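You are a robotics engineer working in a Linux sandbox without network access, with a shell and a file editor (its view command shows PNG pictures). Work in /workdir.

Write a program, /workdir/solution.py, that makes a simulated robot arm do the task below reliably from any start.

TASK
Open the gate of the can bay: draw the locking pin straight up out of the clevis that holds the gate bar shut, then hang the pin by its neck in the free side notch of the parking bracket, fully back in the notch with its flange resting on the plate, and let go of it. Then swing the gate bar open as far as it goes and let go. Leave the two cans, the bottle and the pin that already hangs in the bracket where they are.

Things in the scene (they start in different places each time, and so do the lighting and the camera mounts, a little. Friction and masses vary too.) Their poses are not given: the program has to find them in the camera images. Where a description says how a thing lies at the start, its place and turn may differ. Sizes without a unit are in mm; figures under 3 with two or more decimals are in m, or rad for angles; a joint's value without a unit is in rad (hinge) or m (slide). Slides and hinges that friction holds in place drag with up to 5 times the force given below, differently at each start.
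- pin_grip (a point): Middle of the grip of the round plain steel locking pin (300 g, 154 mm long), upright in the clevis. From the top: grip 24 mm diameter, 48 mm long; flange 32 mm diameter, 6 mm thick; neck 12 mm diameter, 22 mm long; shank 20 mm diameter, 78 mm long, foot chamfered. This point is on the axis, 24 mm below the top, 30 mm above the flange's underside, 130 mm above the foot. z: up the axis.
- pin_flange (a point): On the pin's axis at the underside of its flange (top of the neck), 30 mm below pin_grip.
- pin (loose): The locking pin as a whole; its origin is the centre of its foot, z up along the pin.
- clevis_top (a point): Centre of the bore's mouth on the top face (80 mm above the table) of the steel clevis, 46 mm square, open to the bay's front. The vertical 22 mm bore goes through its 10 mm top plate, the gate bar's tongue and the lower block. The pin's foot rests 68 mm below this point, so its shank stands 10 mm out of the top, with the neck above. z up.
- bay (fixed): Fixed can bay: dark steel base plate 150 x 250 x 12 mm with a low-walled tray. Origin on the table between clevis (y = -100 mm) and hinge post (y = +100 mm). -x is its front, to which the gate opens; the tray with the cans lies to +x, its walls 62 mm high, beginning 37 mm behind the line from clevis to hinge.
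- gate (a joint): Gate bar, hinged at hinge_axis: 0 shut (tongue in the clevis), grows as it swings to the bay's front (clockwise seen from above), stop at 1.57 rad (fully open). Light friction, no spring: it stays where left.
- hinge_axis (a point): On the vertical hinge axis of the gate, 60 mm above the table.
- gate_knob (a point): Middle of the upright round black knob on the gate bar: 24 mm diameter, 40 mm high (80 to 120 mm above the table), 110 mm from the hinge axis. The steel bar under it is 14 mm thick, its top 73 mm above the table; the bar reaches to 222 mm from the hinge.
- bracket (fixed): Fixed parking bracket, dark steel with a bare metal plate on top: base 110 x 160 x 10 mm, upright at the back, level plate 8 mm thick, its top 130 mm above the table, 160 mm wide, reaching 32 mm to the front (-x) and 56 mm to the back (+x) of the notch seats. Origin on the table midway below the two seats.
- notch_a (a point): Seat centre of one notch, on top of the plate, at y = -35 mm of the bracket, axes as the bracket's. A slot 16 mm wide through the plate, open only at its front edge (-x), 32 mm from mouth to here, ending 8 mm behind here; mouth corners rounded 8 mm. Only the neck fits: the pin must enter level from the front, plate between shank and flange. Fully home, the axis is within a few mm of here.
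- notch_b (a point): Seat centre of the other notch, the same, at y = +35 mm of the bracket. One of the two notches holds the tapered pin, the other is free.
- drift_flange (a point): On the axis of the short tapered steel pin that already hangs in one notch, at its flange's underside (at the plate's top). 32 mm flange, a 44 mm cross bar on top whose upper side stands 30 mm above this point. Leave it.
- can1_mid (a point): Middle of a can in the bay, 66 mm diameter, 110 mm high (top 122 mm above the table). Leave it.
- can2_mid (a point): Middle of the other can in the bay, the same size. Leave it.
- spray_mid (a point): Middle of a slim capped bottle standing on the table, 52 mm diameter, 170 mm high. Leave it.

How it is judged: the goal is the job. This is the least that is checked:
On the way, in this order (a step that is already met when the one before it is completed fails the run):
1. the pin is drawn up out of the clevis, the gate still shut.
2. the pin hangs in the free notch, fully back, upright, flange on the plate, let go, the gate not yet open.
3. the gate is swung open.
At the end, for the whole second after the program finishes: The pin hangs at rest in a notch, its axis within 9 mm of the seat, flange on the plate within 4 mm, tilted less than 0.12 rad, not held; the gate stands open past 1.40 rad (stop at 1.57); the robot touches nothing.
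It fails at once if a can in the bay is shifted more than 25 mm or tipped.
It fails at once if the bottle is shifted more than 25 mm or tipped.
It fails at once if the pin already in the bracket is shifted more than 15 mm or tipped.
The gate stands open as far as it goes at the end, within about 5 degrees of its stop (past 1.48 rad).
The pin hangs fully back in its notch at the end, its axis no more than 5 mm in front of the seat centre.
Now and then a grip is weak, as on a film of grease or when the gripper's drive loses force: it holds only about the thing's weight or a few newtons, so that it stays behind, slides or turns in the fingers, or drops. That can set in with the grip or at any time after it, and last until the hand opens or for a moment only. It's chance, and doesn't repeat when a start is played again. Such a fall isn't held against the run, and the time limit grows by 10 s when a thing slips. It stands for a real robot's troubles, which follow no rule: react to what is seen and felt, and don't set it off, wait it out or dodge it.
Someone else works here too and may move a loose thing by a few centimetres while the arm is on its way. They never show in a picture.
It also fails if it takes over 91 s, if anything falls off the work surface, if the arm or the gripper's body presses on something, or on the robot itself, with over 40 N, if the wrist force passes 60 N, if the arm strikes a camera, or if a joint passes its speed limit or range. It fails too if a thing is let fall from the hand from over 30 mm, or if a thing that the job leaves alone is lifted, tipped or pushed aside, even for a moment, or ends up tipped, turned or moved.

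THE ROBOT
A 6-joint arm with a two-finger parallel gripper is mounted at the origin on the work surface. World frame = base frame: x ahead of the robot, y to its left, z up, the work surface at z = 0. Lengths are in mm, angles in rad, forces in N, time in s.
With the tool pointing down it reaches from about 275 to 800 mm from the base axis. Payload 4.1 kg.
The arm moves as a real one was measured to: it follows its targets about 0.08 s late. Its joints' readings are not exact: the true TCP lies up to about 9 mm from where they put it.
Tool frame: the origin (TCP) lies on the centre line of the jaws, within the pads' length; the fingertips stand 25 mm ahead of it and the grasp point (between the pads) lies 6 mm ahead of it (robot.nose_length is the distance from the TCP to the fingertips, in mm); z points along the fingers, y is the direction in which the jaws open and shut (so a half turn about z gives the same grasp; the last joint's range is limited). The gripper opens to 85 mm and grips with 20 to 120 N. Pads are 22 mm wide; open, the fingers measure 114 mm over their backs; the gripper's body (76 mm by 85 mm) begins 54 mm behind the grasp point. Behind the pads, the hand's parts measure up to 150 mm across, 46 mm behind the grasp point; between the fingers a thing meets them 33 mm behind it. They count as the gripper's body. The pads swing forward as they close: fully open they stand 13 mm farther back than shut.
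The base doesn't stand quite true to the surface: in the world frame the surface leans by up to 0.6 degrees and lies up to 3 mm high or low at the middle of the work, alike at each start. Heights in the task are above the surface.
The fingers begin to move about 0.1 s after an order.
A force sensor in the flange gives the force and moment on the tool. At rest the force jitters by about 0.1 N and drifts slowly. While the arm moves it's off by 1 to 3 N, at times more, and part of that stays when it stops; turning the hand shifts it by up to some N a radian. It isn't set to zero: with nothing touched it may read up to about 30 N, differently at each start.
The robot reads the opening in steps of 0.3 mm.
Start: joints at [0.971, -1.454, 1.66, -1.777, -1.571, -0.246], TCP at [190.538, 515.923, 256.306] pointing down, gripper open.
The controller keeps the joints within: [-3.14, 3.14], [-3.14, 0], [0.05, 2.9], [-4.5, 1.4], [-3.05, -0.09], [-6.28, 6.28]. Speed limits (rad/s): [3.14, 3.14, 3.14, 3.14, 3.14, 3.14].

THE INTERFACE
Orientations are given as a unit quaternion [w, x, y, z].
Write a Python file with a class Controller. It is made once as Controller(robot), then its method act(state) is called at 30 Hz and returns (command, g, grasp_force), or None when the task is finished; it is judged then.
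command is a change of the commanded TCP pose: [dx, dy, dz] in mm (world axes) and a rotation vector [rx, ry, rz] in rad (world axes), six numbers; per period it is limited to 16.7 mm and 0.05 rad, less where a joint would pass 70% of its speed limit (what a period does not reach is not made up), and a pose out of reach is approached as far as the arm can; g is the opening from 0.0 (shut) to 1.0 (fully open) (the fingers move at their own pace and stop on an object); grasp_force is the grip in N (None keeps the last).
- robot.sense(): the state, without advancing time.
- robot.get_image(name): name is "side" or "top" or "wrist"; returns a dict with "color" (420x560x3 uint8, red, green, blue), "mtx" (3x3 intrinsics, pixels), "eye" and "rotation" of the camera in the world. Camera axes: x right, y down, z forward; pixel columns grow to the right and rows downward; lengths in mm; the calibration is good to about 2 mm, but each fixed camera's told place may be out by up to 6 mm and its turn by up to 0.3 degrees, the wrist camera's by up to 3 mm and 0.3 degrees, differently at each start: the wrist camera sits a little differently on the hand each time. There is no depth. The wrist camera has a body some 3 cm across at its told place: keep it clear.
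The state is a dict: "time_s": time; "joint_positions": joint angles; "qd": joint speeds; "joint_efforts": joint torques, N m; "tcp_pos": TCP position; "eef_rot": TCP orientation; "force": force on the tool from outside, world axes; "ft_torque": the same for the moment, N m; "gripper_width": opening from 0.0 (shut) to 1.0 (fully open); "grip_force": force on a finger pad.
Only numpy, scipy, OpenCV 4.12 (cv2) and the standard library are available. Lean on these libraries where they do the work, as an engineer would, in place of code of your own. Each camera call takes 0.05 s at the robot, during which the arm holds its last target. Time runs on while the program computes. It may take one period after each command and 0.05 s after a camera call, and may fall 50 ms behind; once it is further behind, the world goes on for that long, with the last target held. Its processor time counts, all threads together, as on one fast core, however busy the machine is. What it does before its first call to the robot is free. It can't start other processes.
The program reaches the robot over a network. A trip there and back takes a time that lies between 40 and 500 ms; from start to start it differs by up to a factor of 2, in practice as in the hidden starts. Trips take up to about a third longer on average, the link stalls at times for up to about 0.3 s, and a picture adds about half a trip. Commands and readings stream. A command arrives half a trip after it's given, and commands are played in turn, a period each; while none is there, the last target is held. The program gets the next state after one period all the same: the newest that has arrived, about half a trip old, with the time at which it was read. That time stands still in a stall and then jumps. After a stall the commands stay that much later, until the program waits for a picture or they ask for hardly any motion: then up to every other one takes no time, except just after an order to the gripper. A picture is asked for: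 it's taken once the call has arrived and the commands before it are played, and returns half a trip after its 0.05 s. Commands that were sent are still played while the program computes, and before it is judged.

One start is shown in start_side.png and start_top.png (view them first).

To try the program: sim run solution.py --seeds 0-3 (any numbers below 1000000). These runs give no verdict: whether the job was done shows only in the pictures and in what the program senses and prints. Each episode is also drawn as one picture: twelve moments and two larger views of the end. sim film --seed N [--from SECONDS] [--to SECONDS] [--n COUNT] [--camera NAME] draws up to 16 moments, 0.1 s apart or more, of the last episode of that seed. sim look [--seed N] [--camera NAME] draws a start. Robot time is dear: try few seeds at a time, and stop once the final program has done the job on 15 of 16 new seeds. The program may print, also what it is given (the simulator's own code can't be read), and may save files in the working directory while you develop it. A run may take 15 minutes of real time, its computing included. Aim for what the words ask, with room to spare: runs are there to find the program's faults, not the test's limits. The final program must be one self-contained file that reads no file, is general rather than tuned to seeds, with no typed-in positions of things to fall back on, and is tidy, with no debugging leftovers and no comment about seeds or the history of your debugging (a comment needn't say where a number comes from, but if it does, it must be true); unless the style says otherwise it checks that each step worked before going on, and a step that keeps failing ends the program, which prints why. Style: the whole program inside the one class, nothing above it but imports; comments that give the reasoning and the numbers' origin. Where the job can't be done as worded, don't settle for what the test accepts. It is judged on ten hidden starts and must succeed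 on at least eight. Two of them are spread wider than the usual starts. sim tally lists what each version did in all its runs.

View /workdir/start_side.png

View /workdir/start_top.png

```bash
cd /workdir; ls -la; sim --help; sim run --help; sim film --help; sim look --help; nproc; python3 -V
```

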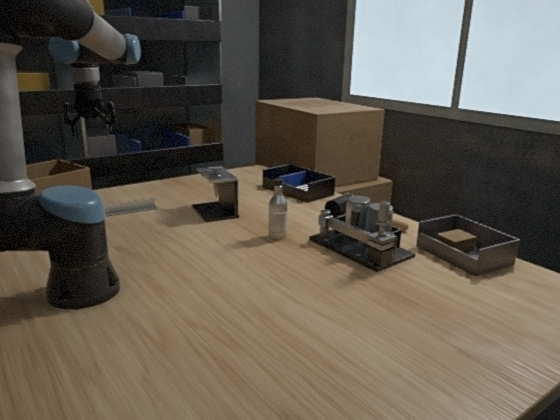

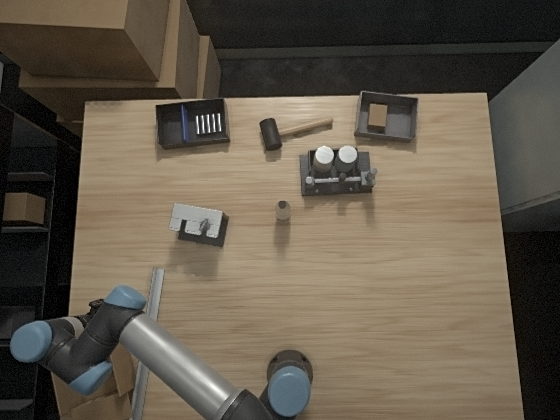

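```text
total 660
drwxr-xr-x  3 agent agent   4096 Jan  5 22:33 .
drwxr-xr-x 23 root  root    4096 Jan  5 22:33 ..
drwxr-xr-x  2 agent agent   4096 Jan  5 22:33 pics
-rw-r--r--  1 agent agent 336777 Jan  1  1970 start_side.png
-rw-r--r--  1 agent agent 322843 Jan  1  1970 start_top.png
usage: sim [-h] {run,look,film,tally} ...

positional arguments:
  {run,look,film,tally}

options:
  -h, --help            show this help message and exit
usage: sim run [-h] [--seeds SEEDS] [--film] program

positional arguments:
  program

options:
  -h, --help     show this help message and exit
  --seeds SEEDS
  --film
usage: sim film [-h] [--seed SEED] [--from START] [--to STOP] [--n N]
                [--camera CAMERA]

options:
  -h, --help       show this help message and exit
  --seed SEED
  --from START
  --to STOP
  --n N
  --camera CAMERA
usage: sim look [-h] [--seed SEED] [--camera CAMERA]

options:
  -h, --help       show this help message and exit
  --seed SEED
  --camera CAMERA
4
Python 3.13.15
```

```bash
cd /workdir; for s in 0 1 2 3 4 5 6 7; do sim look --seed $s --camera top; done; sim look --seed 0 --camera wrist;  sim look --seed 0; ls pics; sim tally
```

```text
picture: /workdir/pics/look_1.png
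picture: /workdir/pics/look_2.png
picture: /workdir/pics/look_3.png
picture: /workdir/pics/look_4.png
picture: /workdir/pics/look_5.png
picture: /workdir/pics/look_6.png
picture: /workdir/pics/look_7.png
picture: /workdir/pics/look_8.png
picture: /workdir/pics/look_9.png
picture: /workdir/pics/look_10.png
look_1.png
look_10.png
look_2.png
look_3.png
look_4.png
look_5.png
look_6.png
look_7.png
look_8.png
look_9.png
no runs yet
```

```bash
cd /workdir; python3 -c "
import cv2,numpy as np
I=[cv2.imread(f'pics/look_{i}.png') for i in range(1,11)]
print([i.shape for i in I])
cv2.imwrite('m.png',np.vstack([np.hstack(I[k:k+3]) for k in (0,3,6)]))"
```

View /workdir/m.png

```text
[(420, 560, 3), (420, 560, 3), (420, 560, 3), (420, 560, 3), (420, 560, 3), (420, 560, 3), (420, 560, 3), (420, 560, 3), (420, 560, 3), (420, 560, 3)]
```

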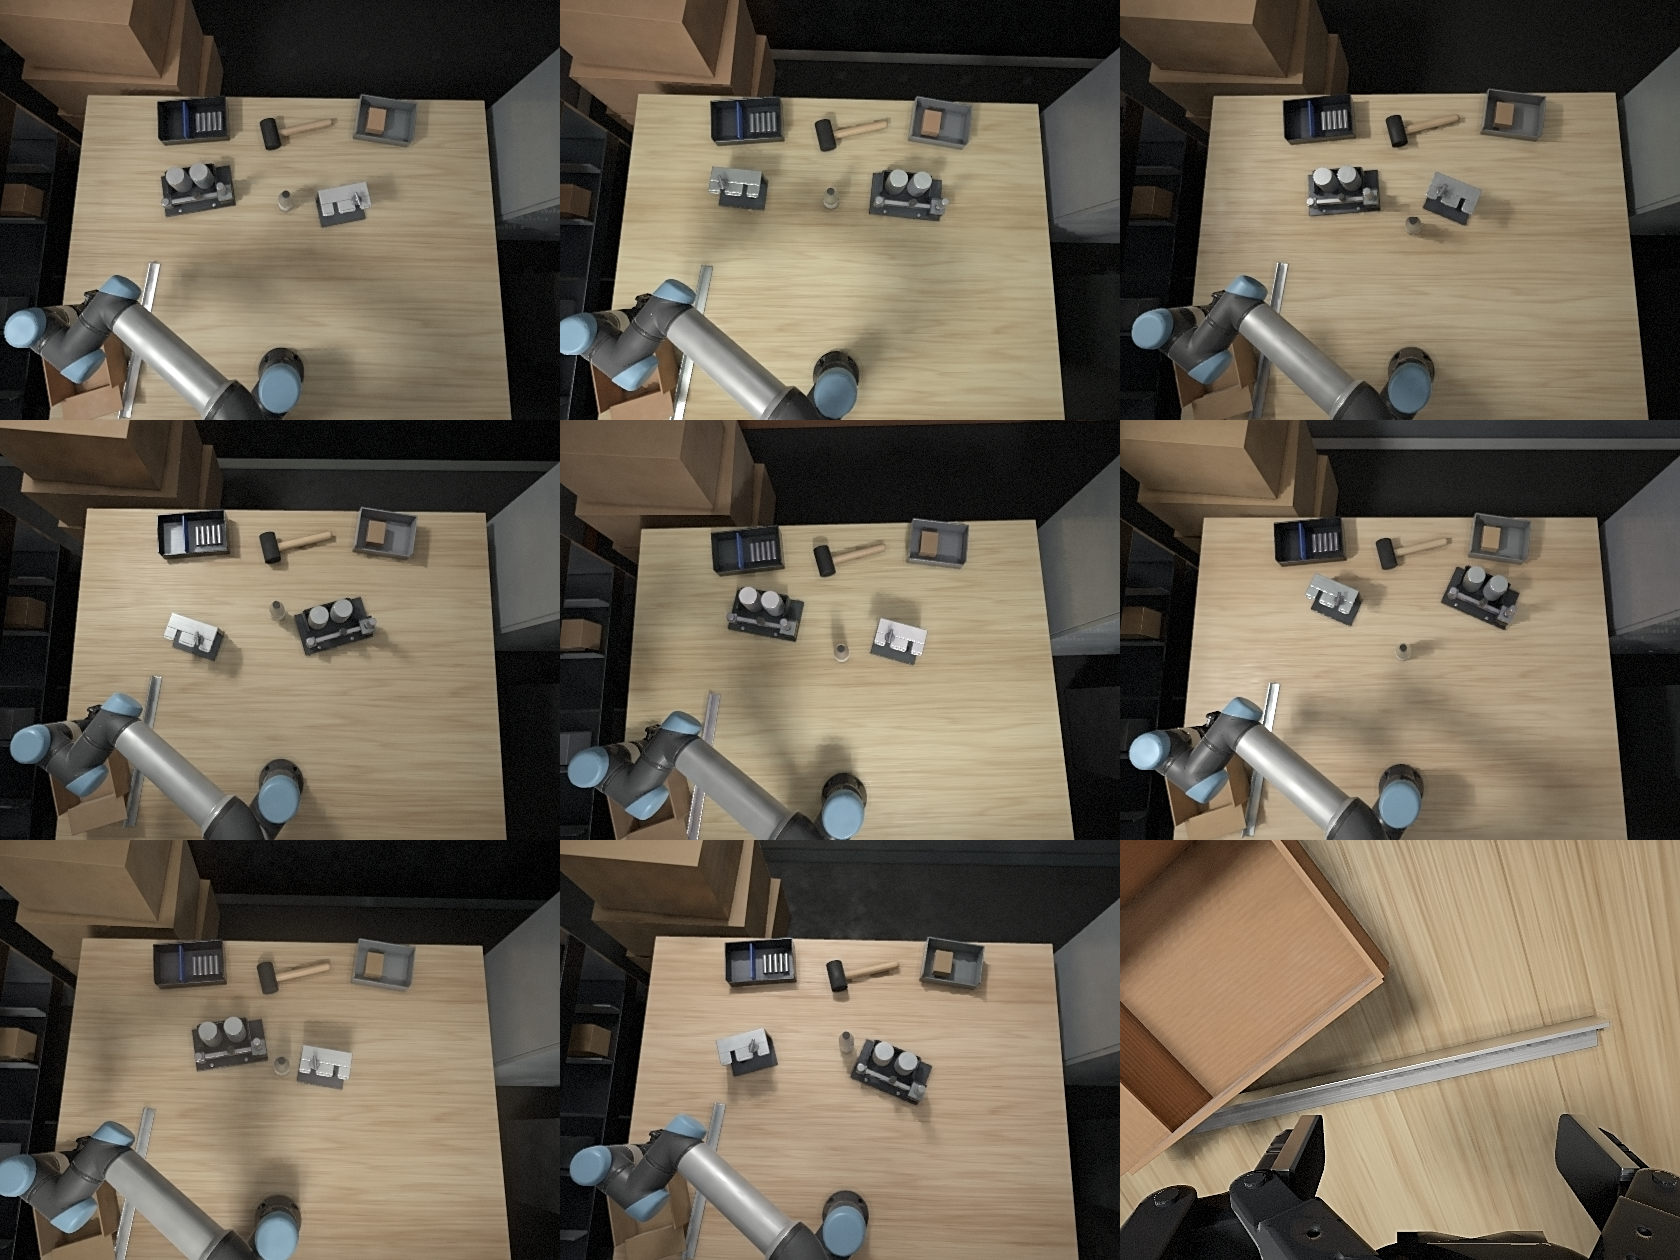

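```bash
cd /workdir; mkdir -p d; cat > p0.py <<'E'
import numpy as np, pickle, time
class Controller:
    def __init__(s, robot):
        s.r=robot
    def act(s, st):
        np.set_printoptions(precision=3,suppress=True)
        print(st, s.r.nose_length, [a for a in dir(s.r) if a[0]!='_'])
        out={'st':st}
        for n in ('top','side','wrist'):
            im=s.r.get_image(n); out[n]=im
            print(n,{k:v for k,v in im.items() if k!='color'}, s.r.sense()['time_s'])
        pickle.dump(out,open('d/start_%d.pkl'%(time.time()*1000%1e8),'wb'))
        return None
E
sim run p0.py --seeds 0-1; ls d
```

```text
seed 0: ran (1.67 s)
  peaks (forces smoothed over 0.04 s; joint_speed as a share of its limit): {'wrist_N': 0.02, 'joint_speed': 0.0}
  printed:
    {'time_s': 0.0, 'joint_positions': array([ 0.971, -1.454,  1.66 , -1.777, -1.571, -0.246]), 'qd': array([ 0.001, -0.001, -0.003, -0.001, -0.003,  0.   ]), 'joint_efforts': array([ -0.172, -27.99 , -22.635,  -2.509,  -0.009,   0.002]), 'tcp_pos': array([190.538, 515.919, 256.302]), 'eef_rot': array([ 0.   ,  0.821,  0.572, -0.   ]), 'force': array([  8.965,  17.234, -28.867]), 'ft_torque': array([ 0.436, -0.538, -0.185]), 'grip_force': 0.0, 'gripper_width': 1.001463700234192} 25.0 ['IKError', 'get_image', 'nose_length', 'sense']
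    top {'mtx': array([[385.593,   0.   , 286.365],
           [  0.   , 385.593, 210.343],
           [  0.   ,   0.   ,   1.   ]]), 'eye': array([ 298.428,  -10.087, 1355.283]), 'rotation': array([-0.062,  0.708, -0.7  ,  0.063])} 0.1
    side {'mtx': array([[474.378,   0.   , 276.956],
           [  0.   , 474.378, 204.374],
           [  0.   ,   0.   ,   1.   ]]), 'eye': array([ -213.801, -1005.336,   516.069]), 'rotation': array([-0.557,  0.768, -0.262,  0.179])} 0.2083
    wrist {'mtx': array([[388.367,   0.   , 281.564],
           [  0.   , 388.367, 208.499],
           [  0.   ,   0.   ,   1.   ]]), 'eye': array([202.136, 584.765, 375.325]), 'rotation': array([ 0.133,  0.975, -0.174, -0.023])} 0.35
seed 1: ran (1.77 s)
  peaks (forces smoothed over 0.04 s; joint_speed as a share of its limit): {'wrist_N': 0.02, 'joint_speed': 0.0}
  printed:
    {'time_s': 0.0, 'joint_positions': array([ 0.971, -1.454,  1.66 , -1.777, -1.571, -0.246]), 'qd': array([-0.001,  0.   , -0.003, -0.   ,  0.002,  0.002]), 'joint_efforts': array([ -0.171, -27.996, -22.633,  -2.508,  -0.004,   0.004]), 'tcp_pos': array([190.542, 515.925, 256.309]), 'eef_rot': array([-0.   ,  0.821,  0.572,  0.   ]), 'force': array([  2.567, -16.428,  -7.444]), 'ft_torque': array([-0.182,  0.063, -0.195]), 'grip_force': 0.0, 'gripper_width': 1.001463700234192} 25.0 ['IKError', 'get_image', 'nose_length', 'sense']
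    top {'mtx': array([[385.593,   0.   , 286.365],
           [  0.   , 385.593, 210.343],
           [  0.   ,   0.   ,   1.   ]]), 'eye': array([ 297.687,   10.554, 1337.135]), 'rotation': array([-0.055,  0.71 , -0.698,  0.073])} 0.1167
    side {'mtx': array([[474.378,   0.   , 276.956],
           [  0.   , 474.378, 204.374],
           [  0.   ,   0.   ,   1.   ]]), 'eye': array([ -197.346, -1007.91 ,   511.805]), 'rotation': array([-0.562,  0.769, -0.249,  0.175])} 0.275
    wrist {'mtx': array([[388.367,   0.   , 281.564],
           [  0.   , 388.367, 208.499],
           [  0.   ,   0.   ,   1.   ]]), 'eye': array([202.14 , 584.763, 375.325]), 'rotation': array([ 0.133,  0.975, -0.174, -0.023])} 0.4417
2 run
start_88438194.pkl
start_88438316.pkl
```

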